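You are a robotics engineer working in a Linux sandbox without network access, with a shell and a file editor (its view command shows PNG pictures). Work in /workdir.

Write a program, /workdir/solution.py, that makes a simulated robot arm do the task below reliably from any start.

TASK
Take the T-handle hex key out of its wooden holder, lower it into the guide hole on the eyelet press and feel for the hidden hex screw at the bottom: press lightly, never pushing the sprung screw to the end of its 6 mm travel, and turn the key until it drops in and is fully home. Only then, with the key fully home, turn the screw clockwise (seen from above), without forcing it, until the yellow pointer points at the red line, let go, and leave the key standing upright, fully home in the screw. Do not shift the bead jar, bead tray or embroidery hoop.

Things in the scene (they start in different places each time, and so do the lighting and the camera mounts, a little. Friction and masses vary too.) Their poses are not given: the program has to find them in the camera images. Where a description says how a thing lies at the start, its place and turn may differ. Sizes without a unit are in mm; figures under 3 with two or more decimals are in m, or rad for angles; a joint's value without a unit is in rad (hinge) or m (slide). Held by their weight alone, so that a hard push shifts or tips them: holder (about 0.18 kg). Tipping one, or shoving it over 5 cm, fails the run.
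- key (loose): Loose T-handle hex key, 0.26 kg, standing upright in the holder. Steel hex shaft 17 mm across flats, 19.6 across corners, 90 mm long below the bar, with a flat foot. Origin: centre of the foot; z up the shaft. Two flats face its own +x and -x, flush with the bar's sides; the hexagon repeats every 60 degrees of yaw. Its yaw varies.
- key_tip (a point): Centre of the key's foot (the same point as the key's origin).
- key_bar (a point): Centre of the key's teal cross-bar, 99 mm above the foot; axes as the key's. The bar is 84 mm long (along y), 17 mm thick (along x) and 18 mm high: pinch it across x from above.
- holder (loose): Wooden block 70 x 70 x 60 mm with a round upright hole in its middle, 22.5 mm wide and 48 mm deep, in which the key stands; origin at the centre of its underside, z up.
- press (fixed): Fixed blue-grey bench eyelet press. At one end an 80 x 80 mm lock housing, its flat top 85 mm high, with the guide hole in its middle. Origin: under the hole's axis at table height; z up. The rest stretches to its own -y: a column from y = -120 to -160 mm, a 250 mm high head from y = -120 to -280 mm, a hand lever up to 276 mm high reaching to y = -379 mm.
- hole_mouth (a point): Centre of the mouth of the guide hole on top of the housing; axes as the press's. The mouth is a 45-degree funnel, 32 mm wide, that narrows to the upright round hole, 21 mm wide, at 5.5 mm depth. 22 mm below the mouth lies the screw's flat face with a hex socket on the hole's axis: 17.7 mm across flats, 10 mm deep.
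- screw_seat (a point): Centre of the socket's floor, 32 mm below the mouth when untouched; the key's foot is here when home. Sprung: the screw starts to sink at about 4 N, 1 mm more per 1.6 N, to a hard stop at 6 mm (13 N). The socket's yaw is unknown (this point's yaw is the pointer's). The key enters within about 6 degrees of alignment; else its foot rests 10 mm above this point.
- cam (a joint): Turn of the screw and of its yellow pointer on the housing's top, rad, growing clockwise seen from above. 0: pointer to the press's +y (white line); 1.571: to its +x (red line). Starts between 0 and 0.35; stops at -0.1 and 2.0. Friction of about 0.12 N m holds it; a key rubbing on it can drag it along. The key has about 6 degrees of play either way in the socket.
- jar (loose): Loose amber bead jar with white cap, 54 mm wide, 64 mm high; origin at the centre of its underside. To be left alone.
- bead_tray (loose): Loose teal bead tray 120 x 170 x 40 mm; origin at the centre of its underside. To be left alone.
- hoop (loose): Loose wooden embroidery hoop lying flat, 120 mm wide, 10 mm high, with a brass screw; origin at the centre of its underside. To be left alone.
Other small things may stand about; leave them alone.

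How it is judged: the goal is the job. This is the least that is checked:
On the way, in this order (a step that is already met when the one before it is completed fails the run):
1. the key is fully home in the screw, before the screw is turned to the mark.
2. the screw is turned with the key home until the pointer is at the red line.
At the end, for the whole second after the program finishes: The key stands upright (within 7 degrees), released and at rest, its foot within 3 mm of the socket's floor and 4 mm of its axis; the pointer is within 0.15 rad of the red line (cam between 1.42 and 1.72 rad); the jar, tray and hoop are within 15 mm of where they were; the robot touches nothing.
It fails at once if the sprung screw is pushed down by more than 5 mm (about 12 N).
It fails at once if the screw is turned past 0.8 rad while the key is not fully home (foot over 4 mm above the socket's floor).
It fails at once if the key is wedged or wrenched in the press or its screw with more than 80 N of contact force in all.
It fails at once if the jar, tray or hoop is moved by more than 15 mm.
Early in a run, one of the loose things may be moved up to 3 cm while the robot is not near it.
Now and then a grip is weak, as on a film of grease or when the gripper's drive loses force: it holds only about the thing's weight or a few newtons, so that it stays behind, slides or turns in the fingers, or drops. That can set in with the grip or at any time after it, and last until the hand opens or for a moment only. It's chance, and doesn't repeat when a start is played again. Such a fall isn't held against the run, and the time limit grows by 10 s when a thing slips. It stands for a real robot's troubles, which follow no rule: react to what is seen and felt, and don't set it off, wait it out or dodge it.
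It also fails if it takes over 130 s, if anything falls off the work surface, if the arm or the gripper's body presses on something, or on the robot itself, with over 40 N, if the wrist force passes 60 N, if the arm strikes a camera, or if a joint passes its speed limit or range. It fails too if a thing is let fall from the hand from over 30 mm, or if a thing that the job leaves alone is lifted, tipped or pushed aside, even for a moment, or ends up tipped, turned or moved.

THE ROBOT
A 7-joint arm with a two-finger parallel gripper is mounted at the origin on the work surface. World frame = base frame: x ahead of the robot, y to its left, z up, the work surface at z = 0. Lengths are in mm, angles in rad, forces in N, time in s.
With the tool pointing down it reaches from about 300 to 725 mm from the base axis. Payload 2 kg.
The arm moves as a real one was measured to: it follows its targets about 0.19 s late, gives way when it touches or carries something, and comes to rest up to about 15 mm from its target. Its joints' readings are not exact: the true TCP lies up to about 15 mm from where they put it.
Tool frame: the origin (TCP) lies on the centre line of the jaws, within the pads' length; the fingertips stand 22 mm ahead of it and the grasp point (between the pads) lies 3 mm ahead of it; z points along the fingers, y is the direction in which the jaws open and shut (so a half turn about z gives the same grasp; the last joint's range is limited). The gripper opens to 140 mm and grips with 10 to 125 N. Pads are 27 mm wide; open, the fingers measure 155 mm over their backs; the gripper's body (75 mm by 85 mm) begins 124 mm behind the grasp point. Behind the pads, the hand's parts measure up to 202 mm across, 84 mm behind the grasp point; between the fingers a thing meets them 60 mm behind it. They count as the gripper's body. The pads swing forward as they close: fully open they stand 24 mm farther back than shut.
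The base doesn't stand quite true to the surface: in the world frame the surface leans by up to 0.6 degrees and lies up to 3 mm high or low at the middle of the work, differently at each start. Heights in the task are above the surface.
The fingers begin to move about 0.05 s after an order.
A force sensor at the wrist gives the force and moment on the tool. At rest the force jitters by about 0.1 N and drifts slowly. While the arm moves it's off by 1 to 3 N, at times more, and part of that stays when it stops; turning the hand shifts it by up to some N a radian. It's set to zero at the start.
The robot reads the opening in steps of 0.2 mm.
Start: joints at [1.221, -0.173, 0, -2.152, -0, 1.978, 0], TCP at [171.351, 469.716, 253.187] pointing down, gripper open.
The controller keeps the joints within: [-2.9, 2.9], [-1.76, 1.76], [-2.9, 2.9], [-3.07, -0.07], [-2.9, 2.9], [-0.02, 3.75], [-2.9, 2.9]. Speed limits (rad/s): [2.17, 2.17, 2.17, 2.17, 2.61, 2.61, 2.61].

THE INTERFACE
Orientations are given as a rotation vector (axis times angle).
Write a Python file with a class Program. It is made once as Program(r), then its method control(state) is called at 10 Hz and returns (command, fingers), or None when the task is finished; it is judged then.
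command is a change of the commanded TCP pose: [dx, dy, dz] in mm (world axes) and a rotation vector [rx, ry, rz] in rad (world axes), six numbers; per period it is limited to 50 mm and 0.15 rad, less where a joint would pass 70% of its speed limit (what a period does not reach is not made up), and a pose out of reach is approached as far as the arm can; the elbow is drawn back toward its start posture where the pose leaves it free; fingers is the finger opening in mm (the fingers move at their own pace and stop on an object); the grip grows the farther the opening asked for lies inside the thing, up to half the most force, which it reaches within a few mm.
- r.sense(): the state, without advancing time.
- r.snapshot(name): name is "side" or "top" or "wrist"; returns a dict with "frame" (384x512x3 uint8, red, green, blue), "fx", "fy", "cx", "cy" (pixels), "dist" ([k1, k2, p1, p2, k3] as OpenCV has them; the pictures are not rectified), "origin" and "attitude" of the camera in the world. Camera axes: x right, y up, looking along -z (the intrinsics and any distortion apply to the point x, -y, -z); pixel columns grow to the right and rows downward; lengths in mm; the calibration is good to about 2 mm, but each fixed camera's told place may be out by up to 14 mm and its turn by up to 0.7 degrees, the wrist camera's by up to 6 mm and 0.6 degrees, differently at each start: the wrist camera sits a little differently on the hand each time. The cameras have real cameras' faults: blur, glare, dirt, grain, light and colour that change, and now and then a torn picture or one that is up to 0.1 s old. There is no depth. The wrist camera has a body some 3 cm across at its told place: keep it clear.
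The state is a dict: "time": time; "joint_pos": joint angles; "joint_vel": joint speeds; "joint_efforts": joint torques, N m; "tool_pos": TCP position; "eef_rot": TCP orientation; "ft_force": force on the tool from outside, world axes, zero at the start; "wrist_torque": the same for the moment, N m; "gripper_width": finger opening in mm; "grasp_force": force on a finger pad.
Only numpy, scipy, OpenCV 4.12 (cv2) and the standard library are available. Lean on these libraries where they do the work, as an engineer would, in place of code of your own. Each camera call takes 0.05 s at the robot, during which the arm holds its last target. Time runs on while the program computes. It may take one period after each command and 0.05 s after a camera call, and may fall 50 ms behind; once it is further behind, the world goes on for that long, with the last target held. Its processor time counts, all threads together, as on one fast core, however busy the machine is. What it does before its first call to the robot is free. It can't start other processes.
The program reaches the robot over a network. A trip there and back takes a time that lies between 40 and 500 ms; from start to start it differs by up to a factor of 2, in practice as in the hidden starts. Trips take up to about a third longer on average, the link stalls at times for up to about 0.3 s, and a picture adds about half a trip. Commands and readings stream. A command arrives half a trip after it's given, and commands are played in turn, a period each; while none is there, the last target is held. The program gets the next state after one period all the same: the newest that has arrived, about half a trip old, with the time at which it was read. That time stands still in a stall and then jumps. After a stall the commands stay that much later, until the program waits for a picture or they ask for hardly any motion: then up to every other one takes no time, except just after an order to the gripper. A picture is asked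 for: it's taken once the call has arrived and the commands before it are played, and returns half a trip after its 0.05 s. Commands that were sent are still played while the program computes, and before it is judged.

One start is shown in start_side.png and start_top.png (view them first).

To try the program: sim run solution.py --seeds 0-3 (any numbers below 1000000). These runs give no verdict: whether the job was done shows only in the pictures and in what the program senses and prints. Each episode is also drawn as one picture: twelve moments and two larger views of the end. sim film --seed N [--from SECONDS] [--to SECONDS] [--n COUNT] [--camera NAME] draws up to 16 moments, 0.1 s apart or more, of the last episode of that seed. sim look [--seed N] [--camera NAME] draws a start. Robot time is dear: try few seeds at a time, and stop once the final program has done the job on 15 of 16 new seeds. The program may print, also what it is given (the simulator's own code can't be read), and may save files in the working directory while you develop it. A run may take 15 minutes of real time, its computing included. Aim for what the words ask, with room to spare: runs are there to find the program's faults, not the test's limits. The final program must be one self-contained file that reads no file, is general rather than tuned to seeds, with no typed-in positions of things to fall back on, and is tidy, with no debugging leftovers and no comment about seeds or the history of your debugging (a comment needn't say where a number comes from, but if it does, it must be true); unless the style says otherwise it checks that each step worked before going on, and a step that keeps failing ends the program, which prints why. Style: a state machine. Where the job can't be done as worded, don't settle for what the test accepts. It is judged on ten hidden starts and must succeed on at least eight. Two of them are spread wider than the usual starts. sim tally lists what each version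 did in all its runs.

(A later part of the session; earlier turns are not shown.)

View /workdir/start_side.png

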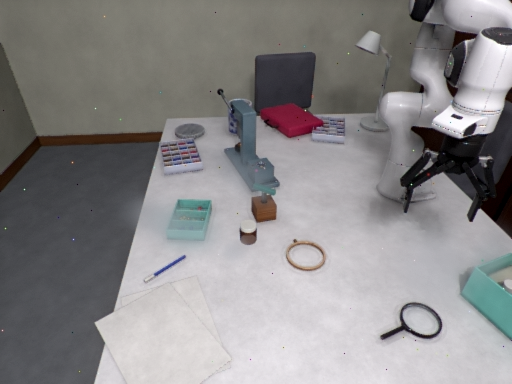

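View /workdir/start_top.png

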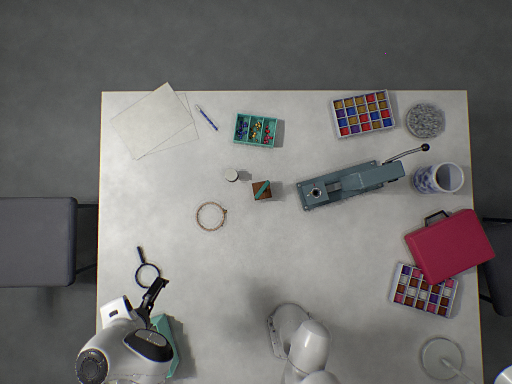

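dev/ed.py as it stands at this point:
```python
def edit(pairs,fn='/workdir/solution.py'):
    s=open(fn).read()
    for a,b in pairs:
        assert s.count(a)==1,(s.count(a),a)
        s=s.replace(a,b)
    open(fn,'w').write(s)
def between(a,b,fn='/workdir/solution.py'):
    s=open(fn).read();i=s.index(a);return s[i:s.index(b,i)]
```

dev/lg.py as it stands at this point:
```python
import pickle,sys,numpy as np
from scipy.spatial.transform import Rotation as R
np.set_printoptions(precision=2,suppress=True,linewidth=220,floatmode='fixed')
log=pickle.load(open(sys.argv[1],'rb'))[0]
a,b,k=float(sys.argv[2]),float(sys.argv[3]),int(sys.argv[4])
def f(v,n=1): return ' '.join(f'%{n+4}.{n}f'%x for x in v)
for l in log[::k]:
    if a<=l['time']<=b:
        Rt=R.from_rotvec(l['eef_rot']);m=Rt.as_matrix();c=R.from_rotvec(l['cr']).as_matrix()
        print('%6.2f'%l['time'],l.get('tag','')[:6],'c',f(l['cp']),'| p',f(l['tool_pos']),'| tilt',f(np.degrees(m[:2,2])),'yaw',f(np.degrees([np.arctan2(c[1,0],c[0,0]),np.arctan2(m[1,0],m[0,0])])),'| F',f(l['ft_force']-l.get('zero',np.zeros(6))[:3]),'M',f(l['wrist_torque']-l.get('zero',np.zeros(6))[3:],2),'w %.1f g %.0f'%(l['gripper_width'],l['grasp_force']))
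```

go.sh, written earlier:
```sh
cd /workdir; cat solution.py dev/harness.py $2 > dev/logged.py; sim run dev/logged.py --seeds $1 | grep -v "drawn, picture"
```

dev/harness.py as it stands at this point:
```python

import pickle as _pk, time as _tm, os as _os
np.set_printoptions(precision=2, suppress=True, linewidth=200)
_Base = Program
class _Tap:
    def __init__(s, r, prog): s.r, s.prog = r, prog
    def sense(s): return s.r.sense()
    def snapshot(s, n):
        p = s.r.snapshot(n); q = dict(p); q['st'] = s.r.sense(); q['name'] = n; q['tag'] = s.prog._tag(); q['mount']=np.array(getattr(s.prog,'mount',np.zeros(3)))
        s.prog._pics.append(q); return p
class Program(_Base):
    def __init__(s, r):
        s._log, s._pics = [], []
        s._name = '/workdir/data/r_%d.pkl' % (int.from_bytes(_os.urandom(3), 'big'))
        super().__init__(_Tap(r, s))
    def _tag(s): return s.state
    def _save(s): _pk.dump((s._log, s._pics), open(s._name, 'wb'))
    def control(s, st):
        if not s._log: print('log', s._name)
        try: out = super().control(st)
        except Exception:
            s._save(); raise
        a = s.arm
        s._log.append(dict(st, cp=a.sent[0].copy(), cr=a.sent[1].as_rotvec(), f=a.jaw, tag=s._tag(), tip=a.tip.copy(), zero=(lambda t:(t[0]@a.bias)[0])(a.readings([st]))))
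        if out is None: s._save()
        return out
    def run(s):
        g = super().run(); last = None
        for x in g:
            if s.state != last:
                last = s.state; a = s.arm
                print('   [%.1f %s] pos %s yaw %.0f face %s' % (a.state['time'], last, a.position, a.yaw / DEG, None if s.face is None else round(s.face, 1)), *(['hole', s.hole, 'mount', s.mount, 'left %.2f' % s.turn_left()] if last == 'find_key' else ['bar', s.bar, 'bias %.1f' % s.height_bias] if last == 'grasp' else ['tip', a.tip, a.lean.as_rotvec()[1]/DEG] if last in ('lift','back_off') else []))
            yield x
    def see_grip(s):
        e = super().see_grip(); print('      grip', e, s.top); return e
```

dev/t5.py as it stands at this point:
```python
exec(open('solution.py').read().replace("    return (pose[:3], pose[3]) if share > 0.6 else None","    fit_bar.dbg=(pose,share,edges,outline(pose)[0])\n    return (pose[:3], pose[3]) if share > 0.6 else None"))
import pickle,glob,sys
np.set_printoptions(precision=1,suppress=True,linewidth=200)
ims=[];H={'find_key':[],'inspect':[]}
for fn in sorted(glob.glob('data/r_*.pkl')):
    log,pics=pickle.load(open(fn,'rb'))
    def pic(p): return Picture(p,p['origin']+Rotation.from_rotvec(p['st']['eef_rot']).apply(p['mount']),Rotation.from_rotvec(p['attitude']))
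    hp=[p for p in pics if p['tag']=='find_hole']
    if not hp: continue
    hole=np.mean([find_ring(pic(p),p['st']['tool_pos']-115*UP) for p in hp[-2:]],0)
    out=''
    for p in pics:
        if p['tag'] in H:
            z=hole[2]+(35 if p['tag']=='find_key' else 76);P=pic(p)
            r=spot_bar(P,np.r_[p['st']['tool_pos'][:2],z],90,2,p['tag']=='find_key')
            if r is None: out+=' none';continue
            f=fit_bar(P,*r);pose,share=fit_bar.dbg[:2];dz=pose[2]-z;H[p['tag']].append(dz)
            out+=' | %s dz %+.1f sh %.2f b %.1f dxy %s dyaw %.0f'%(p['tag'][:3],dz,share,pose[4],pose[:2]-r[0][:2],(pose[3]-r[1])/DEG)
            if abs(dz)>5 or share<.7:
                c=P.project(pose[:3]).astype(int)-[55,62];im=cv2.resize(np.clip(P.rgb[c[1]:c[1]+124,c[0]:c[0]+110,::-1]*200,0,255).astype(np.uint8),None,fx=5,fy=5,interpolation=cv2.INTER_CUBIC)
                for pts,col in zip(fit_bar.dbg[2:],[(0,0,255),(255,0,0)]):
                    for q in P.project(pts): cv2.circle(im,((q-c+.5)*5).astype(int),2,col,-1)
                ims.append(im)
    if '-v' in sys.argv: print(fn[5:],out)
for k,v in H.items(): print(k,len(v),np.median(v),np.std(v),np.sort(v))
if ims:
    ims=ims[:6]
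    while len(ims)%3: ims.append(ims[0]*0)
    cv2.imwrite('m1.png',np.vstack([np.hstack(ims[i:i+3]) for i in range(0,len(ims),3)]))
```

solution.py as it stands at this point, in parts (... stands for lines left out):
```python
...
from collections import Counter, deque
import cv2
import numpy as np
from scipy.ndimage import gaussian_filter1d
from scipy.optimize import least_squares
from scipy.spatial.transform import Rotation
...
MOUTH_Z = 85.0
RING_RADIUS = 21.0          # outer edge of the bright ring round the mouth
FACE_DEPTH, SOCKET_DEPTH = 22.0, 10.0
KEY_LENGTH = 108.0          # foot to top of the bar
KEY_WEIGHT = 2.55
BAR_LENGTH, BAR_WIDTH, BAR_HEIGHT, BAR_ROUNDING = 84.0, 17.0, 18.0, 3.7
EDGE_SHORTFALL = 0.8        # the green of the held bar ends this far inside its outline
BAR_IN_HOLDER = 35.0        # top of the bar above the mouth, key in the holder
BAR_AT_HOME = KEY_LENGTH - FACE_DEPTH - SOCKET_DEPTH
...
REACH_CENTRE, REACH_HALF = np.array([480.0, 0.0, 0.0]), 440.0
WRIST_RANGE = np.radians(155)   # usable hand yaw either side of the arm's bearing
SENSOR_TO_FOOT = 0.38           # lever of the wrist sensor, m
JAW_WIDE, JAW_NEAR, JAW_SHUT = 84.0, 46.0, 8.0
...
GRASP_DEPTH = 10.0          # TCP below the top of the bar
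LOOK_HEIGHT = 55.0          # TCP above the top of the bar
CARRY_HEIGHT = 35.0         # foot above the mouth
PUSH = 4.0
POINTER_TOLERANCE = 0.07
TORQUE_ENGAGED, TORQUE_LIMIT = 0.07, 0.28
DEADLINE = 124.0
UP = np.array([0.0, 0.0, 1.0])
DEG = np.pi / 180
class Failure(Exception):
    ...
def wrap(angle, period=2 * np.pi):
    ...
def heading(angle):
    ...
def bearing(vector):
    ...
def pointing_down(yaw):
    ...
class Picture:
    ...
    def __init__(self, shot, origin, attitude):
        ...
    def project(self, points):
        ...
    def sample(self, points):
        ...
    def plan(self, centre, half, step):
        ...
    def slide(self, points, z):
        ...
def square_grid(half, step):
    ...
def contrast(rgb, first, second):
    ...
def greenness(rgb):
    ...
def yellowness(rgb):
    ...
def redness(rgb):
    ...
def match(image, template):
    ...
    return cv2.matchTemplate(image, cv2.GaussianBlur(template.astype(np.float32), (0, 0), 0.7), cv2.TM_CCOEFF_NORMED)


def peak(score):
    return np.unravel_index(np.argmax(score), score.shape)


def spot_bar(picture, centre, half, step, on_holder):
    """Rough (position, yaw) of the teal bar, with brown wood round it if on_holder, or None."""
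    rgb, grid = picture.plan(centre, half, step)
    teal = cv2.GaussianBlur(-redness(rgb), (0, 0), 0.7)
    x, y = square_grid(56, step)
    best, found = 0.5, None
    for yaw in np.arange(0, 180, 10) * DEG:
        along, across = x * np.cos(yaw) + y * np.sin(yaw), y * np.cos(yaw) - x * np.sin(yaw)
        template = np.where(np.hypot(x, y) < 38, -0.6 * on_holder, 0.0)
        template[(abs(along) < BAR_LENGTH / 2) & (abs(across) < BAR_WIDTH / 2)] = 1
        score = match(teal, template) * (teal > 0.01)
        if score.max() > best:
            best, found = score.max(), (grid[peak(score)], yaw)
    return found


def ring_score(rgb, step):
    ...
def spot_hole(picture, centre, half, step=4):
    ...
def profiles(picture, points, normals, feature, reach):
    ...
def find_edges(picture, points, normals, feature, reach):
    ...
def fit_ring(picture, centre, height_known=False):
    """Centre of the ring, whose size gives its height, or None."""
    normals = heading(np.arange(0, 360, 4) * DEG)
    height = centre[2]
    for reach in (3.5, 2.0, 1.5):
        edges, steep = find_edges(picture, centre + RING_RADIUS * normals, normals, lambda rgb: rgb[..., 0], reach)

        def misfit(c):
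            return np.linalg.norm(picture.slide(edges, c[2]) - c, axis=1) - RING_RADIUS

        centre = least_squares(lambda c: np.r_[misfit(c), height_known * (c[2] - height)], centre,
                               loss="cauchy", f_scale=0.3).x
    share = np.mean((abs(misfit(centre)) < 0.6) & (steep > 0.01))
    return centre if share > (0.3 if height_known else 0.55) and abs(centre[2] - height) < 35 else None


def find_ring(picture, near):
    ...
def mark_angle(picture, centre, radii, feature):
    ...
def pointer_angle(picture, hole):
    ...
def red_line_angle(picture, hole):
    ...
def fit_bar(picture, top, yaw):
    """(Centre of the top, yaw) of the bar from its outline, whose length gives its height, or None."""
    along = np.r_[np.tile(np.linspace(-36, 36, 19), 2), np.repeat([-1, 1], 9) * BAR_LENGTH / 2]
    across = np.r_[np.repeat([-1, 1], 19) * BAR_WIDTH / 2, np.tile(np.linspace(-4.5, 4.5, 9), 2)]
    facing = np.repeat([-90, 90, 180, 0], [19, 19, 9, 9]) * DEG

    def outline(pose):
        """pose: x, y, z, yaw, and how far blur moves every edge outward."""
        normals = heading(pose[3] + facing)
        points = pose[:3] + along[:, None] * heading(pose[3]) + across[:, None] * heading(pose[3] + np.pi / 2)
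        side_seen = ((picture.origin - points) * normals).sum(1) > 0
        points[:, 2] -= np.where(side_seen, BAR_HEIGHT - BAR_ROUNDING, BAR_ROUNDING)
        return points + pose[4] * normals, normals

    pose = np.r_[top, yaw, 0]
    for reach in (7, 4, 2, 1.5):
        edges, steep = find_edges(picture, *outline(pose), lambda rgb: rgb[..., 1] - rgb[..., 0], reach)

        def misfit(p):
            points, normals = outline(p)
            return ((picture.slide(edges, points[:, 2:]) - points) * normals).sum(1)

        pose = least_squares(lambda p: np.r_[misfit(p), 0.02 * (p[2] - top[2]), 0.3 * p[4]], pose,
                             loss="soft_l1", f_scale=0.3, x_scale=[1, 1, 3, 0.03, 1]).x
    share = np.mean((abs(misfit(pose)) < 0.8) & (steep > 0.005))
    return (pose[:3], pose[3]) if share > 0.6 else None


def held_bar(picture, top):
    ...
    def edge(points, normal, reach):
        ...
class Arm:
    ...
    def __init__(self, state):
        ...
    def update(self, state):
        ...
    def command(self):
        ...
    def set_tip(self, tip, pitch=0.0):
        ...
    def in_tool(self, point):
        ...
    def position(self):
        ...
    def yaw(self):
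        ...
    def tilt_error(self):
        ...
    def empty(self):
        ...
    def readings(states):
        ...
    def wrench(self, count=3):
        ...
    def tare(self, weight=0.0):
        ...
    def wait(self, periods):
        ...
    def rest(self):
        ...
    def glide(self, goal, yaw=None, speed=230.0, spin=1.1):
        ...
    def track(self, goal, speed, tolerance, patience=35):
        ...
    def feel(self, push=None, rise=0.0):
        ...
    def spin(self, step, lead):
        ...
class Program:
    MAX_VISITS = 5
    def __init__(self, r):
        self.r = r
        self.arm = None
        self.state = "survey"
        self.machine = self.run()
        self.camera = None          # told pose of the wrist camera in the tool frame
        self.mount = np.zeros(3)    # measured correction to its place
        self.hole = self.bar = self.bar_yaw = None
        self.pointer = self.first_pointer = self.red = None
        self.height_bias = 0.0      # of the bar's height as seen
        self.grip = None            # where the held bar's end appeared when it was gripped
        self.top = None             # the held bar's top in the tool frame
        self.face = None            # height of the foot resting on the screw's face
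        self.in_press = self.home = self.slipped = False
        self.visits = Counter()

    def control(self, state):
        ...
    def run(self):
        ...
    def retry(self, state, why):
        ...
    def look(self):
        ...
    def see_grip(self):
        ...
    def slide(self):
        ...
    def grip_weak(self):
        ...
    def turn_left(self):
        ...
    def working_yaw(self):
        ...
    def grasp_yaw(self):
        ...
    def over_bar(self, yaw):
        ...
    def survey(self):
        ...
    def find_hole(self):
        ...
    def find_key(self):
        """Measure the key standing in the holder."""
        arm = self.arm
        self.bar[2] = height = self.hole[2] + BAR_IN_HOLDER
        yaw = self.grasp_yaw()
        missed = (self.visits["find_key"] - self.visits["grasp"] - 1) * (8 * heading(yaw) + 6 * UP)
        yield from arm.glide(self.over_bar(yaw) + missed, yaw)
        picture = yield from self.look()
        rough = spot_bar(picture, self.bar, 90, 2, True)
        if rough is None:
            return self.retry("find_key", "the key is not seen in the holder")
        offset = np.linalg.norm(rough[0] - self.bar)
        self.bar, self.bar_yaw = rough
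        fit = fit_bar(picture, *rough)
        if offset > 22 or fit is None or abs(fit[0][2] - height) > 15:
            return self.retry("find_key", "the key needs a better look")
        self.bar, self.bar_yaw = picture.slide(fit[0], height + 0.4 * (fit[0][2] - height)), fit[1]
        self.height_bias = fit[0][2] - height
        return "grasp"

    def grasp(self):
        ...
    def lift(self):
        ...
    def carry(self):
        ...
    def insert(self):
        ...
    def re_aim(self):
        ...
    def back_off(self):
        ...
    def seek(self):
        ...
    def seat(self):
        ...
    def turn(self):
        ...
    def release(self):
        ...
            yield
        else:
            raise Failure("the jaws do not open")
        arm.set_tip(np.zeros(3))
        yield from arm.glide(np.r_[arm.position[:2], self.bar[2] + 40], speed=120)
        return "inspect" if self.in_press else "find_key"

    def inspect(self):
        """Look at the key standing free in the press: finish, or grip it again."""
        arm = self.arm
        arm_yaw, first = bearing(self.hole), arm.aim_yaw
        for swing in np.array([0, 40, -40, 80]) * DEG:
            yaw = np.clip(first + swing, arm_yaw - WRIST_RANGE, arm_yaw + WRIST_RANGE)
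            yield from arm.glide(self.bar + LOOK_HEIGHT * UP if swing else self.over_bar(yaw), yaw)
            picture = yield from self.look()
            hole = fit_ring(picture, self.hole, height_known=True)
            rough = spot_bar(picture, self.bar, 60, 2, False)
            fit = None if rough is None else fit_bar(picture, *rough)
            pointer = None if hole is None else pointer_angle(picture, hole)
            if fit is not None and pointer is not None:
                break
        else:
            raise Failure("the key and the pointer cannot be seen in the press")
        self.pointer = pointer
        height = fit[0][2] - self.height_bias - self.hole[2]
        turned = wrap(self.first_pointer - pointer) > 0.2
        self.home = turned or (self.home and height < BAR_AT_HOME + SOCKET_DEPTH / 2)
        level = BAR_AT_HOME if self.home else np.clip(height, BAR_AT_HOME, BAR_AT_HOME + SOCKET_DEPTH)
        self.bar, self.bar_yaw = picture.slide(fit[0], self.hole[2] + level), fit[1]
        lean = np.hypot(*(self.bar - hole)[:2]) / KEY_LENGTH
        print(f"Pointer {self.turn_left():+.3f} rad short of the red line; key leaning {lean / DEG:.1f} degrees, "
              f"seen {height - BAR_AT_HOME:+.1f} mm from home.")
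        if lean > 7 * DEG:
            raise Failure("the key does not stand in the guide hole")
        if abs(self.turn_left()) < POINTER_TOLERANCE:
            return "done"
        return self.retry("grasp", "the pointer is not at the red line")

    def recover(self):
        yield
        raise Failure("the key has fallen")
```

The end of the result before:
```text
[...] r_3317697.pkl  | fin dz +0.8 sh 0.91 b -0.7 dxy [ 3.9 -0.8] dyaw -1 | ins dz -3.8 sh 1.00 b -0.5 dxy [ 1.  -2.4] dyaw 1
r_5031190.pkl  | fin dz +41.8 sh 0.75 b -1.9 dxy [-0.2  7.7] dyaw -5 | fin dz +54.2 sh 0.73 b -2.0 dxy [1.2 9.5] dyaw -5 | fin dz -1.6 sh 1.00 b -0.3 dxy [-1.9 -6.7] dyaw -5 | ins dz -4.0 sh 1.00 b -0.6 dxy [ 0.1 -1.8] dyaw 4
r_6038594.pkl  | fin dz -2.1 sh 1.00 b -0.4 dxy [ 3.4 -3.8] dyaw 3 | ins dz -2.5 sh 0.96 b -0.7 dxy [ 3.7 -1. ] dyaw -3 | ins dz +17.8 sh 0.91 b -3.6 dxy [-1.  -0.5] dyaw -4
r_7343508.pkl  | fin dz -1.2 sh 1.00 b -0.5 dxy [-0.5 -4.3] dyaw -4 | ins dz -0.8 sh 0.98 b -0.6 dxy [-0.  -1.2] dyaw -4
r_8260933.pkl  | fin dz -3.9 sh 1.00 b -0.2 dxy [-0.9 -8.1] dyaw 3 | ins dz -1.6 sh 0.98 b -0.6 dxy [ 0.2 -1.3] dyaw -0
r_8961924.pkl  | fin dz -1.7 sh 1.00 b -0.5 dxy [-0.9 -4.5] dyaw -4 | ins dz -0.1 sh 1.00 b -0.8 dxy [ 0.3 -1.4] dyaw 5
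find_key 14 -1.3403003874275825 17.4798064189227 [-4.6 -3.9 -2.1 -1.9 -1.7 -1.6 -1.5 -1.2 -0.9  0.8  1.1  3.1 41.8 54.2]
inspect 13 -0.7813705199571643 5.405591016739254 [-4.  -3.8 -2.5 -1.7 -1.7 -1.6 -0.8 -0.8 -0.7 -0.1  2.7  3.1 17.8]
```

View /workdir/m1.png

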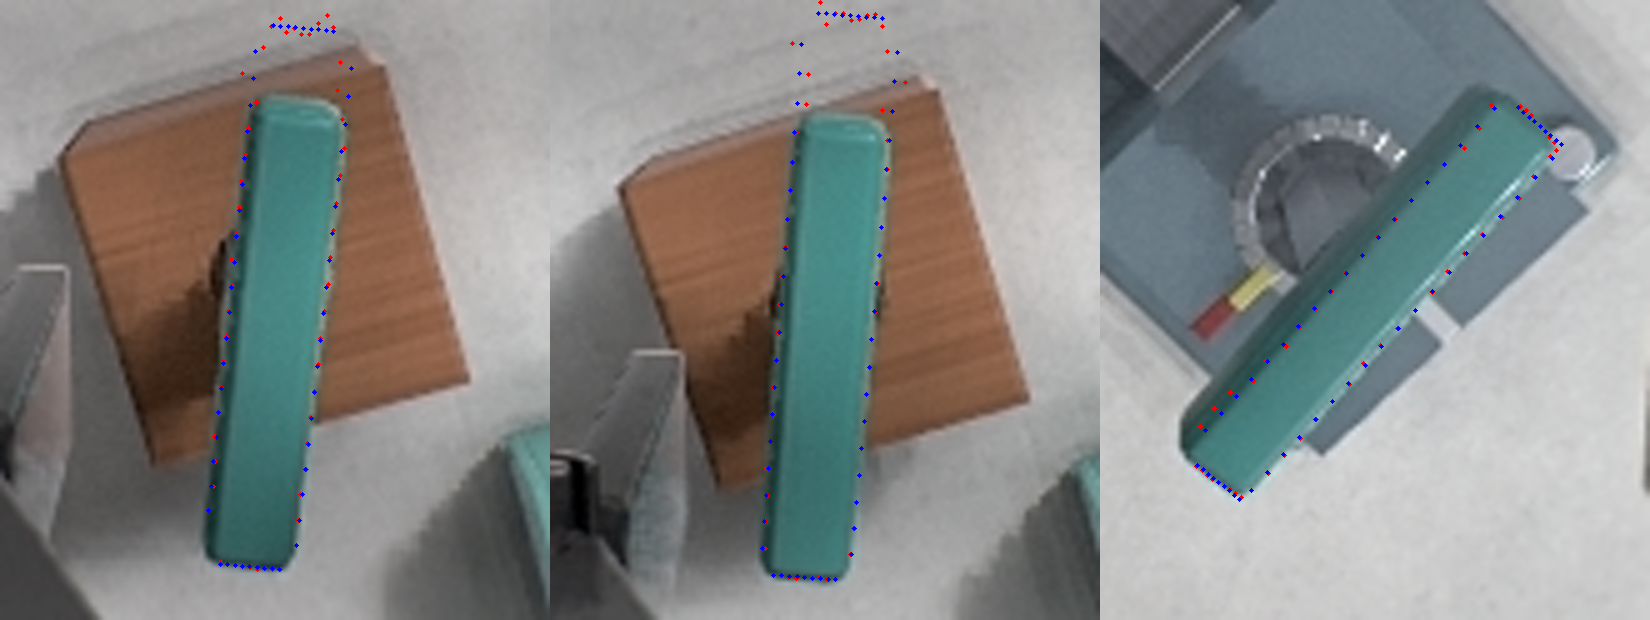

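```bash
cd /workdir; python3 - <<'E'
import sys;sys.path.insert(0,'dev')
from ed import *
edit([
('''    for reach in (7, 4, 2, 1.5):
''','''    for reach, height_weight in ((12, 2), (6, 2), (4, 0.02), (2, 0.02), (1.5, 0.02)):
'''),
('0.02 * (p[2] - top[2]), 0.3 * p[4]], pose,','height_weight * (p[2] - top[2]), 0.5 * p[4]], pose,'),
('''    share = np.mean((abs(misfit(pose)) < 0.8) & (steep > 0.005))
    return (pose[:3], pose[3]) if share > 0.6 else None''','''    fits = (abs(misfit(pose)) < 0.8) & (steep > 0.005)
    whole = all(fits[facing == side].mean() > 0.4 for side in np.unique(facing))
    return (pose[:3], pose[3]) if whole and abs(pose[4]) < 1.5 else None'''),
('''        self.height_bias = 0.0      # of the bar's height as seen
''',''),
('''        self.height_bias = fit[0][2] - height
''',''),
('''        rough = spot_bar(picture, self.bar, 90, 2, True)
''','''        rough = spot_bar(picture, self.bar, 90, 2, True)
        rough = rough and spot_bar(picture, rough[0], 56, 2, False, within=14)
'''),
('def spot_bar(picture, centre, half, step, on_holder):','def spot_bar(picture, centre, half, step, on_holder, within=np.inf):'),
('''    x, y = square_grid(56, step)
''','''    allowed = (teal > 0.01) & (np.linalg.norm(grid - centre, axis=-1) < within)
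    x, y = square_grid(56, step)
'''),
('* (teal > 0.01)\n','* allowed\n'),
(between('    def inspect(self):','    def recover'),'''    def inspect(self):
        """Look at the key standing free in the press: finish, or grip it again."""
        arm = self.arm
        arm_yaw, first = bearing(self.hole), arm.aim_yaw
        bar = pointer = None
        for swing in np.array([0, 35, -35, 70, -70]) * DEG:
            yaw = np.clip(first + swing, arm_yaw - WRIST_RANGE, arm_yaw + WRIST_RANGE)
            yield from arm.glide(self.bar + LOOK_HEIGHT * UP if swing else self.over_bar(yaw), yaw)
            picture = yield from self.look()
            rough = None if bar else spot_bar(picture, self.bar, 60, 2, False, within=25)
            bar = bar or (rough and fit_bar(picture, *rough))
            hole = fit_ring(picture, self.hole, height_known=True) if pointer is None else None
            if hole is not None:
                pointer = pointer_angle(picture, hole)
            if bar and pointer is not None:
                break
        else:
            raise Failure("the key and the pointer cannot be seen in the press")
        (self.bar, self.bar_yaw), self.pointer = bar, pointer
        lean = np.hypot(*(self.bar - self.hole)[:2]) / KEY_LENGTH
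        raised = self.bar[2] - self.hole[2] - BAR_AT_HOME
        print(f"Pointer {self.turn_left():+.3f} rad short of the red line; key leaning {lean / DEG:.1f} degrees, "
              f"seen {raised:+.1f} mm from home.")
        if lean > 7 * DEG or not -12 < raised < SOCKET_DEPTH + 10:
            raise Failure("the key does not stand in the guide hole")
        low = raised < 0.65 * SOCKET_DEPTH
        self.home = (self.home and low) or wrap(self.first_pointer - pointer) > 0.25
        if abs(self.turn_left()) > POINTER_TOLERANCE:
            return self.retry("grasp", "the pointer is not at the red line")
        return "done" if low else self.retry("grasp", "the key looks too high")

'''),
(open('solution.py').read().split('    def recover(self):')[1],'''
        """After a drop, look for the key where it can have stayed upright: in the guide hole or in the holder."""
        arm = self.arm
        self.in_press = np.hypot(*(arm.position - self.hole)[:2]) < RING_RADIUS
        arm.jaw = JAW_WIDE
        arm.set_tip(np.zeros(3))
        yield from arm.glide(np.r_[arm.position[:2], self.hole[2] + BAR_AT_HOME + LOOK_HEIGHT + 20], speed=120)
        if not self.in_press:
            return "find_key"
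        self.bar = self.hole + BAR_AT_HOME * UP
        return "inspect"
'''),
])
E
sed -i "s/'bias %.1f' % s.height_bias/''/" dev/harness.py
sed -i 's/^exec(.*/exec(open("solution.py").read().replace("    whole = all","    fit_bar.dbg=(pose,fits.mean(),edges,outline(pose)[0])\\n    whole = all"))/; s/^            if r is None/            r=r and spot_bar(P,r[0],56,2,False,within=14)\n            if r is None/; s/H\[p\[.tag.\]\].append(dz)/H[p["tag"]].append(dz if f else 99)/' dev/t5.py; python3 dev/t5.py -v
cat > dev/inject.py <<'E'

_Logged = Program
class Program(_Logged):
    """Weak grips for testing: the jaws are eased; 'grease' also hides this from the readings."""
    def control(s, st):
        if not hasattr(s, '_plan'):
            s._plan = None; s._on = None; s._n = 0; s._over = False
        if s._plan is None and s.hole is not None:
            s._plan = PLANS[_next_plan() % len(PLANS)]; print('INJECT', s._plan)
        if s._plan and not s._over:
            state, delay, length, jaw, hide = s._plan
            if s._on is None and s.state == state:
                s._n += 1
                if s._n > delay: s._on = 0; print('   weak from', st['time'])
            if s._on is not None:
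                s._on += 1
                if s.arm.jaw > 18: s._over = True
                elif hide and st['gripper_width'] > 13: st = dict(st, grasp_force=61.0, gripper_width=14.7)
        out = super().control(st)
        if out is not None and s._on is not None and not s._over and s._on <= s._plan[2]:
            # with the key gone from between them the jaws would shut
            out = (out[0], s._plan[3] if s.r.sense()['grasp_force'] > 0.05 or s._on < 10 else out[1])
        return out
def _next_plan():
    for i in range(100):
        try: _os.mkdir('/workdir/data/plan_%d' % i); return i
        except FileExistsError: pass
E
cat > dev/inj1.py <<'E'
PLANS=[('lift',0,999,16.85,True),('insert',30,999,16.75,True),('seek',5,25,16.8,True),('turn',35,999,16.8,False)]
E
cat dev/inject.py >> dev/inj1.py; rm -rf data/plan_*; time bash dev/go.sh 15-18 dev/inj1.py
```

```text
r_10604623.pkl  | fin dz -1.0 sh 1.00 b -0.4 dxy [ 1.3 -1.2] dyaw 2 | ins dz +3.2 sh 0.95 b -1.0 dxy [-1.4  0.2] dyaw -0 | ins dz +2.8 sh 0.96 b -0.8 dxy [ 0.8 -0.2] dyaw -1
r_10894549.pkl  | fin dz -2.0 sh 0.98 b -0.4 dxy [ 0.8 -1.1] dyaw -1 | ins dz -0.2 sh 0.91 b -0.9 dxy [ 3.3 -1.4] dyaw -2
r_1279801.pkl  | fin dz +3.2 sh 1.00 b -0.3 dxy [-0.3 -0.9] dyaw -2
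r_13220154.pkl  | fin dz +1.2 sh 0.96 b -0.4 dxy [0.2 0.4] dyaw -2 | ins dz -1.9 sh 0.98 b -0.5 dxy [ 1.6 -3.1] dyaw -0
r_13935813.pkl  | fin dz -1.5 sh 1.00 b -0.4 dxy [-0.4 -1.3] dyaw -5 | ins dz -0.8 sh 1.00 b -0.6 dxy [-0.5 -2. ] dyaw 3
r_14465528.pkl  | fin dz -4.4 sh 1.00 b -0.2 dxy [-0.3 -0.9] dyaw 1 | ins dz -2.0 sh 0.89 b -0.6 dxy [ 0.8 -1.2] dyaw 1
r_3317697.pkl  | fin dz +0.6 sh 0.89 b -0.7 dxy [-0.1  1.2] dyaw -1 | ins dz -4.0 sh 1.00 b -0.5 dxy [ 1.  -2.4] dyaw 1
r_5031190.pkl  | fin dz +0.7 sh 1.00 b -0.6 dxy [ 0.3 -1.4] dyaw -5 | fin dz -1.8 sh 1.00 b -0.3 dxy [-0.8 -1.2] dyaw -5 | fin dz -1.5 sh 1.00 b -0.3 dxy [ 0.1 -0.7] dyaw 5 | ins dz -4.0 sh 1.00 b -0.6 dxy [ 0.1 -1.8] dyaw 4
r_6038594.pkl  | fin dz -2.1 sh 1.00 b -0.5 dxy [ 1.4 -1.8] dyaw 3 | ins dz -2.4 sh 0.96 b -0.7 dxy [ 3.7 -1. ] dyaw -3 | ins dz +18.2 sh 0.95 b -3.6 dxy [-1.1 -0.6] dyaw -3
r_7343508.pkl  | fin dz -1.3 sh 1.00 b -0.5 dxy [-0.5 -0.4] dyaw -4 | ins dz -0.7 sh 0.98 b -0.6 dxy [ 0.  -1.1] dyaw -4
r_8260933.pkl  | fin dz -4.1 sh 1.00 b -0.2 dxy [ 1.1 -0.1] dyaw 3 | ins dz -1.6 sh 0.96 b -0.6 dxy [ 0.2 -1.3] dyaw -0
r_8961924.pkl  | fin dz -1.8 sh 1.00 b -0.5 dxy [-0.9 -2.5] dyaw -4 | ins dz -0.1 sh 1.00 b -0.8 dxy [ 0.3 -1.5] dyaw 5
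find_key 14 -1.4921857790141857 1.9338460648749984 [-4.4 -4.1 -2.1 -2.  -1.8 -1.8 -1.5 -1.5 -1.3 -1.   0.6  0.7  1.2  3.2]
inspect 13 -0.8378909066792914 26.724918754377224 [-4.  -4.  -2.4 -2.  -1.9 -1.6 -0.8 -0.7 -0.2 -0.1  2.8  3.2 99. ]
seed 15: ran (66.08 s, 0.05 s of it while the program computed)
  peaks (forces smoothed over 0.04 s; joint_speed as a share of its limit): {'wrist_N': 3.26, 'joint_speed': 0.37}
  printed:
    log /workdir/data/r_1725637.pkl
       [0.0 find_hole] pos [171.82 470.07 254.07] yaw 70 face None
    INJECT ('insert', 30, 999, 16.75, True)
       [10.3 find_key] pos [ 557.79 -121.38  204.63] yaw -54 face None hole [ 552.19 -117.71   89.99] mount [-2.57 -5.05  0.  ] left 1.53
       [13.7 grasp] pos [683.7  111.54 179.4 ] yaw -89 face None bar [668.45  98.99 126.41] 
          grip [-44.83  -1.2    4.65] [-0.13 -0.   -9.65]
       [21.5 lift] pos [667.53 101.64  18.41] yaw -87 face 67.0 tip [-2.62  0.   98.35] 0.11258687798823373
          grip [-44.83  -1.15   4.65] [-2.83 -0.   -9.65]
       [25.3 carry] pos [667.72 101.13  58.46] yaw -87 face 67.0
          grip [-44.83  -1.15   4.65] [-2.83 -0.   -9.65]
       [33.3 insert] pos [ 551.41 -118.26   95.6 ] yaw -46 face 67.0
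       weak from 36.2
       [43.9 seek] pos [ 551.59 -117.24   66.3 ] yaw -46 face 66.3
       [47.6 seat] pos [ 549.92 -116.62   62.17] yaw -18 face 66.3
          grip [-44.33  -1.05   4.65] [-2.83 -0.   -9.65]
       [50.8 turn] pos [ 550.59 -117.15   56.38] yaw -16 face 66.3
       [59.4 release] pos [ 553.24 -115.14   56.42] yaw -110 face 66.3
       [62.7 inspect] pos [ 554.88 -118.15  165.95] yaw -108 face 66.3
    Pointer +0.021 rad short of the red line; key leaning 0.1 degrees, seen +0.6 mm from home.
    Done: the key is home and the pointer is at the red line.
seed 16: ran (65.98 s)
  peaks (forces smoothed over 0.04 s; joint_speed as a share of its limit): {'wrist_N': 3.04, 'joint_speed': 0.43}
  printed:
    log /workdir/data/r_5992663.pkl
       [0.0 find_hole] pos [171.79 470.07 254.04] yaw 70 face None
    INJECT ('seek', 5, 25, 16.8, True)
       [12.1 find_key] pos [515.62  33.93 211.88] yaw 14 face None hole [489.52  35.15  97.4 ] mount [-4.75  0.68  0.  ] left 1.59
       [15.7 grasp] pos [664.52 233.48 187.23] yaw -69 face None bar [659.61 234.84 130.22] 
          grip [-43.84  -0.55   4.92] [-0.54  0.   -9.38]
       [21.8 lift] pos [659.73 236.27  22.22] yaw -69 face 74.4 tip [-1.91  0.   98.62] -0.03684346279753722
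          grip [-43.54  -0.5    4.92] [-1.84  0.   -9.38]
       [25.5 carry] pos [660.38 235.45  62.02] yaw -70 face 74.4
          grip [-43.24  -0.4    4.92] [-1.84  0.   -9.38]
       [33.0 insert] pos [488.5   35.48 103.39] yaw -31 face 74.4
       [43.3 seek] pos [488.34  35.11  72.44] yaw -31 face 72.4
       weak from 43.8917
       [47.1 seat] pos [487.67  35.28  69.37] yaw -2 face 72.4
          grip [-42.94  -0.3    4.92] [-1.84  0.   -9.38]
       [51.0 turn] pos [488.11  35.55  62.6 ] yaw 1 face 72.4
       [59.4 release] pos [489.64  36.91  62.06] yaw -95 face 72.4
       [62.7 inspect] pos [489.91  35.07 177.69] yaw -93 face 72.4
    Pointer +0.004 rad short of the red line; key leaning 0.5 degrees, seen -2.0 mm from home.
    Done: the key is home and the pointer is at the red line.
seed 17: ran (62.28 s)
  peaks (forces smoothed over 0.04 s; joint_speed as a share of its limit): {'wrist_N': 3.48, 'joint_speed': 0.37}
  printed:
    log /workdir/data/r_11089053.pkl
       [0.0 find_hole] pos [171.82 470.09 254.09] yaw 70 face None
    INJECT ('lift', 0, 999, 16.85, True)
       [9.5 find_key] pos [551.32 -85.33 210.2 ] yaw -50 face None hole [551.9  -79.51  95.68] mount [2.07 0.73 0.  ] left 1.45
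    14 s, find_key: the key needs a better look; going to 'find_key'.
       [15.2 grasp] pos [649.65 241.13 191.34] yaw 20 face None bar [644.66 223.96 130.02] 
          grip [-40.7   -0.7    5.84] [-0.2  -0.   -8.46]
       [19.9 lift] pos [646.19 224.22  22.02] yaw 25 face 72.7 tip [ 1.42 -0.   99.54] 0.06708790186339618
       weak from 20.375
          grip [-40.8   -0.7    5.84] [ 1.3  -0.   -8.46]
       [23.4 carry] pos [647.31 222.5   66.06] yaw 25 face 72.7
          grip [-40.9   -0.7    5.84] [ 1.3  -0.   -8.46]
       [32.1 insert] pos [551.09 -79.98 101.49] yaw -37 face 72.7
       [43.3 seek] pos [551.91 -79.44  68.84] yaw -37 face 68.8
       [44.3 seat] pos [551.2  -78.67  65.13] yaw -33 face 68.8
          grip [-41.    -0.55   5.84] [ 1.3  -0.   -8.46]
       [47.9 turn] pos [551.16 -78.35  59.2 ] yaw -32 face 68.8
       [55.8 release] pos [553.02 -77.76  58.88] yaw -118 face 68.8
       [59.1 inspect] pos [559.76 -77.31 178.22] yaw -117 face 68.8
    Pointer +0.018 rad short of the red line; key leaning 0.7 degrees, seen -0.1 mm from home.
    Done: the key is home and the pointer is at the red line.
seed 18: ran (79.43 s, 0.05 s of it while the program computed)
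  peaks (forces smoothed over 0.04 s; joint_speed as a share of its limit): {'wrist_N': 3.18, 'joint_speed': 0.36}
  printed:
    log /workdir/data/r_14686233.pkl
       [0.0 find_hole] pos [171.81 470.06 254.06] yaw 70 face None
    INJECT ('turn', 35, 999, 16.8, False)
       [9.8 find_key] pos [511.79 -17.01 209.18] yaw -44 face None hole [511.32 -18.13  95.74] mount [-5.08  2.    0.  ] left 1.39
       [12.9 grasp] pos [600.91 153.17 184.84] yaw -79 face None bar [580.77 139.42 130.34] 
          grip [-43.54  -0.9    4.75] [-0.14 -0.   -9.55]
       [20.9 lift] pos [580.39 140.78  22.34] yaw -83 face 72.7 tip [-1.51  0.   98.45] 0.01609781447163927
          grip [-43.54  -0.9    4.75] [-1.54 -0.   -9.55]
       [24.9 carry] pos [580.58 139.77  66.6 ] yaw -83 face 72.7
          grip [-43.44  -0.9    4.75] [-1.54 -0.   -9.55]
       [31.6 insert] pos [510.28 -17.99 101.86] yaw -53 face 72.7
       [42.2 seek] pos [510.27 -18.6   71.7 ] yaw -53 face 71.7
       [49.1 seat] pos [509.76 -19.13  69.63] yaw 2 face 71.7
          grip [-42.84  -0.9    4.75] [-1.54 -0.   -9.55]
       [53.2 turn] pos [510.59 -18.88  61.92] yaw 5 face 71.7
       weak from 57.2917
    58 s, turn: the key slips in the fingers; going to 'release'.
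       [58.0 release] pos [510.63 -17.75  61.52] yaw -32 face 71.7
       [61.3 inspect] pos [514.48 -18.12 174.52] yaw -35 face 71.7
    Pointer +0.801 rad short of the red line; key leaning 0.7 degrees, seen +0.3 mm from home.
    62 s, inspect: the pointer is not at the red line; going to 'grasp'.
       [62.5 grasp] pos [525.78  -4.09 225.89] yaw -34 face 71.7 bar [510.47 -17.2  172.01] 
          grip [-43.41  -0.5    5.87] [-1.11  0.   -8.43]
       [67.5 turn] pos [511.5  -17.36  64.02] yaw -36 face 64.0
       [72.6 release] pos [511.54 -17.57  64.23] yaw -83 face 64.0
       [75.9 inspect] pos [517.38 -18.24 174.12] yaw -81 face 64.0
    Pointer +0.007 rad short of the red line; key leaning 0.5 degrees, seen -2.4 mm from home.
    Done: the key is home and the pointer is at the red line.
4 run

real	4m43.283s
user	0m0.056s
sys	0m0.043s
```

```bash
cd /workdir; python3 dev/lg.py data/r_11089053.pkl 19 22 4;  python3 dev/lg.py data/r_14686233.pkl 56.5 61 2; python3 dev/t5.py -v | grep -E "11089053|^find|^insp"; cat > dev/t6.py <<'E'
exec(open("solution.py").read().replace("    return centre if share >","    fit_ring.q=share\n    return centre if share >"))
import pickle,glob
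np.set_printoptions(precision=1,suppress=True,linewidth=200)
ims=[]
for fn in sorted(glob.glob('data/r_*.pkl')):
    log,pics=pickle.load(open(fn,'rb'));o=''
    hp=[p for p in pics if p['tag']=='find_hole']
    for p in hp:
        P=Picture(p,p['origin'],Rotation.from_rotvec(p['attitude']));c=find_ring(P,p['st']['tool_pos']-115*UP)
        a,b=(None,None) if c is None else (pointer_angle(P,c),red_line_angle(P,c))
        o+=' | %s q%.2f cam %s'%(c,fit_ring.q,None if a is None or b is None else '%.2f'%(np.pi/2-wrap(a-b)))
        if len(hp)>2: ims.append(cv2.resize(p['frame'][130:260,210:340,::-1],None,fx=4,fy=4,interpolation=cv2.INTER_CUBIC))
    if hp: print(fn[5:],o)
if ims: cv2.imwrite('m2.png',np.hstack(ims[:4]))
E
python3 dev/t6.py
```

View /workdir/m2.png

```text
 19.12 grasp c 644.7 228.0 118.1 | p 644.6 223.2 121.2 | tilt  -0.1  -0.1 yaw  25.3  24.9 | F   0.1  -0.0   2.3 M   0.01  -0.00  -0.01 w 46.0 g 0
 19.57 grasp c 644.7 228.0 118.1 | p 644.7 223.4 121.3 | tilt  -0.1  -0.1 yaw  25.3  24.9 | F   0.2  -0.0   2.6 M   0.00  -0.00  -0.01 w 22.7 g 0
 20.38 lift c 644.9 224.8 125.1 | p 644.8 223.7 121.3 | tilt  -0.1  -0.1 yaw  25.3  24.9 | F  -0.1  -0.0   2.4 M   0.05  -0.01  -0.03 w 14.7 g 61
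 20.78 lift c 645.1 223.8 136.6 | p 645.0 223.3 121.3 | tilt  -0.0  -0.1 yaw  25.3  24.9 | F   0.1  -0.4   0.9 M  -0.13  -0.02  -0.00 w 14.7 g 61
 21.17 lift c 643.9 224.2 148.6 | p 647.1 223.1 123.4 | tilt   0.2  -0.2 yaw  25.3  24.9 | F  -0.1  -0.5  -0.1 M   0.06   0.16  -0.02 w 14.7 g 61
 21.58 lift c 642.1 224.4 159.8 | p 648.7 223.1 135.3 | tilt   0.4  -0.2 yaw  25.3  24.8 | F  -0.3  -0.1   0.0 M   0.00   0.07  -0.00 w 14.7 g 61
 21.98 lift c 641.4 224.6 159.8 | p 647.9 223.0 147.9 | tilt   0.3  -0.2 yaw  25.3  24.8 | F   0.2   0.1  -0.0 M   0.01   0.01  -0.01 w 14.7 g 61
 56.61 turn c 513.8 -16.7 157.6 | p 512.3 -19.1 160.3 | tilt  -0.0   0.1 yaw -21.8 -11.2 | F  -2.8   0.6   4.5 M  -0.02   0.69   0.15 w 14.7 g 62
 56.78 turn c 513.1 -16.7 157.8 | p 512.3 -19.1 160.3 | tilt  -0.0   0.1 yaw -24.8 -13.8 | F  -2.9   1.0   4.4 M   0.00   0.76   0.15 w 14.7 g 62
 57.02 turn c 512.3 -16.8 157.9 | p 512.3 -19.2 160.2 | tilt  -0.0   0.1 yaw -27.8 -17.3 | F  -3.1   1.0   4.1 M   0.02   0.87   0.14 w 14.7 g 62
 57.20 turn c 511.4 -16.8 158.1 | p 512.2 -19.2 160.2 | tilt  -0.0   0.1 yaw -30.8 -20.0 | F  -2.7   0.6   4.8 M   0.04   0.86   0.15 w 14.7 g 62
 57.41 turn c 510.6 -16.8 158.3 | p 512.1 -19.2 160.1 | tilt  -0.0   0.1 yaw -33.8 -22.9 | F  -2.8   0.7   4.5 M   0.06   0.84   0.15 w 14.7 g 62
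 57.58 turn c 509.8 -16.8 158.5 | p 512.1 -19.2 160.1 | tilt  -0.0   0.1 yaw -36.8 -25.4 | F  -2.9   0.7   4.5 M   0.07   0.78   0.15 w 14.7 g 62
 57.76 turn c 509.0 -16.7 158.7 | p 512.0 -19.1 160.0 | tilt  -0.0   0.1 yaw -39.8 -28.0 | F  -2.1   1.6   4.3 M   0.50   0.43   0.13 w 16.9 g 7
 58.01 releas c 508.6 -16.5 159.1 | p 512.0 -18.7 160.0 | tilt  -0.0   0.1 yaw -41.3 -31.7 | F  -1.5   1.0   3.5 M   0.29   0.35   0.14 w 16.9 g 6
 58.20 releas c 508.2 -16.3 159.8 | p 512.0 -18.7 160.0 | tilt  -0.0   0.1 yaw -41.3 -34.6 | F  -1.9   1.0   3.6 M   0.21   0.37   0.13 w 16.9 g 5
 58.42 releas c 508.0 -15.9 160.6 | p 511.9 -18.6 159.9 | tilt  -0.0   0.1 yaw -34.8 -37.8 | F  -1.2   1.0   3.9 M   0.18   0.32   0.14 w 16.9 g 5
 58.62 releas c 507.7 -15.8 161.4 | p 511.9 -18.6 159.9 | tilt  -0.1   0.1 yaw -34.8 -39.6 | F  -1.7   0.4   3.9 M   0.13   0.34   0.14 w 16.9 g 5
 58.78 releas c 507.3 -15.6 162.1 | p 511.9 -18.6 159.9 | tilt  -0.1   0.1 yaw -34.8 -39.9 | F  -1.4   0.4   3.9 M   0.11   0.35   0.13 w 16.9 g 5
 58.99 releas c 507.1 -15.6 162.9 | p 511.9 -18.2 159.9 | tilt  -0.1   0.1 yaw -34.8 -37.5 | F  -0.9  -0.3   2.7 M  -0.18   0.10   0.02 w 16.9 g 4
 59.21 releas c 506.9 -15.7 163.5 | p 511.9 -18.1 159.9 | tilt  -0.1   0.1 yaw -34.8 -35.7 | F  -0.7   0.1   3.1 M  -0.13   0.08   0.01 w 16.9 g 4
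 59.27 releas c 506.9 -15.7 163.8 | p 512.0 -18.2 159.9 | tilt  -0.0   0.1 yaw -34.8 -35.6 | F  -0.7   0.1   2.9 M  -0.13   0.06   0.01 w 16.9 g 4
 59.58 releas c 506.9 -15.7 163.8 | p 512.0 -18.2 160.0 | tilt  -0.0   0.1 yaw -34.8 -35.4 | F  -0.9  -0.1   2.2 M  -0.13   0.07  -0.00 w 16.9 g 4
 59.79 releas c 506.9 -15.7 163.8 | p 512.0 -18.1 160.0 | tilt  -0.0   0.1 yaw -34.8 -35.4 | F  -0.8  -0.2   1.9 M  -0.13   0.05   0.00 w 16.9 g 4
 60.00 releas c 506.9 -15.7 163.8 | p 512.0 -18.1 160.0 | tilt  -0.0   0.1 yaw -34.8 -35.4 | F  -0.7  -0.1   1.7 M  -0.14   0.04   0.01 w 16.9 g 4
 60.20 releas c 506.9 -15.7 163.8 | p 512.2 -18.1 160.8 | tilt   0.0   0.1 yaw -34.8 -35.4 | F  -0.5   0.2   2.9 M   0.02   0.02   0.01 w 23.9 g 0
 60.41 releas c 507.1 -15.8 165.4 | p 512.5 -18.0 161.6 | tilt   0.1   0.1 yaw -34.8 -35.4 | F  -0.7   0.3   2.8 M   0.03   0.03   0.01 w 61.0 g 0
 60.60 releas c 508.3 -16.3 176.2 | p 512.5 -18.1 161.6 | tilt   0.1   0.1 yaw -34.8 -35.4 | F  -0.6   0.5   2.7 M   0.03   0.01   0.01 w 84.1 g 0
 60.79 releas c 510.2 -17.1 191.7 | p 512.5 -18.1 161.6 | tilt   0.1   0.1 yaw -34.8 -35.4 | F  -0.7   0.3   2.8 M   0.02   0.01   0.01 w 84.1 g 0
r_11089053.pkl  | fin dz +7.9 sh 0.80 b -1.3 dxy [-2.9  1.2] dyaw 5 | fin dz -1.6 sh 0.89 b 0.0 dxy [-0.9  0.7] dyaw 5 | ins dz -0.1 sh 0.91 b -0.9 dxy [-0.2  0.6] dyaw 5
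find_key 19 -1.457158262069072 3.005650176301225 [-5.7 -4.4 -4.1 -2.1 -2.  -1.8 -1.8 -1.6 -1.5 -1.5 -1.3 -1.1 -1.   0.6  0.7  1.2  3.2  3.4  7.9]
inspect 18 -0.7736193508777518 22.968834152010007 [-4.  -4.  -2.5 -2.4 -2.1 -2.  -1.9 -1.6 -0.8 -0.7 -0.2 -0.1 -0.1  0.   0.5  2.8  3.2 99. ]
r_10604623.pkl  | [556.8 -77.3  97.8] q0.96 cam 0.23 | [561.1 -81.1  98.2] q0.92 cam 0.21
r_10894549.pkl  | [585.9  30.6  88.3] q0.90 cam 0.12 | [588.9  36.9  88. ] q0.93 cam 0.11
r_11089053.pkl  | [550.2 -80.9  96. ] q0.94 cam 0.12 | [551.1 -77.5  95.3] q0.92 cam 0.12
r_1279801.pkl  | [465.8 -41.6  88.4] q0.96 cam 0.14 | [467.  -44.1  88.5] q0.94 cam 0.12
r_13220154.pkl  | [ 527.  -163.7   92.8] q0.93 cam 0.17 | [ 529.5 -170.    92.6] q0.89 cam 0.17
r_13935813.pkl  | [ 563.5 -132.2   89.1] q0.98 cam 0.04 | [ 557.6 -139.5   89. ] q0.92 cam 0.03
r_14465528.pkl  | [ 499.4 -183.4   94. ] q0.93 cam 0.31 | [ 505.6 -184.4   93.7] q0.89 cam 0.31
r_14686233.pkl  | [511.7 -12.7  95.8] q0.89 cam 0.19 | [516.4 -20.2  95.9] q0.86 cam 0.17
r_1725637.pkl  | [ 557.8 -118.6   90.2] q0.91 cam 0.04 | [ 549.6 -122.7   89.9] q0.92 cam 0.03
r_3317697.pkl  | [ 614.4 -139.2   94.3] q0.93 cam 0.33 | [ 622.5 -140.    95.1] q0.94 cam 0.31
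r_5031190.pkl  | [447.9  41.2  97.4] q0.94 cam 0.07 | [446.5  41.7  98.1] q0.94 cam 0.05
r_5992663.pkl  | [491.   40.3  97. ] q0.91 cam None | [493.6  32.6  97.7] q0.93 cam -0.03 | [494.   36.9  97.1] q0.93 cam -0.02
r_6038594.pkl  | [ 480.1 -181.7   87.2] q0.96 cam 0.32 | [ 485.  -192.3   88.8] q0.87 cam 0.30
r_7343508.pkl  | [562.6  33.3  90.5] q0.96 cam 0.12 | [563.8  33.4  91.1] q0.92 cam 0.12
r_8260933.pkl  | [448.5 -48.5  93.5] q0.97 cam 0.12 | [448.6 -53.1  93. ] q0.89 cam 0.12
r_8961924.pkl  | [ 625.1 -100.5   94.4] q0.93 cam 0.31 | [ 625.2 -104.4   93.9] q0.90 cam 0.29
```

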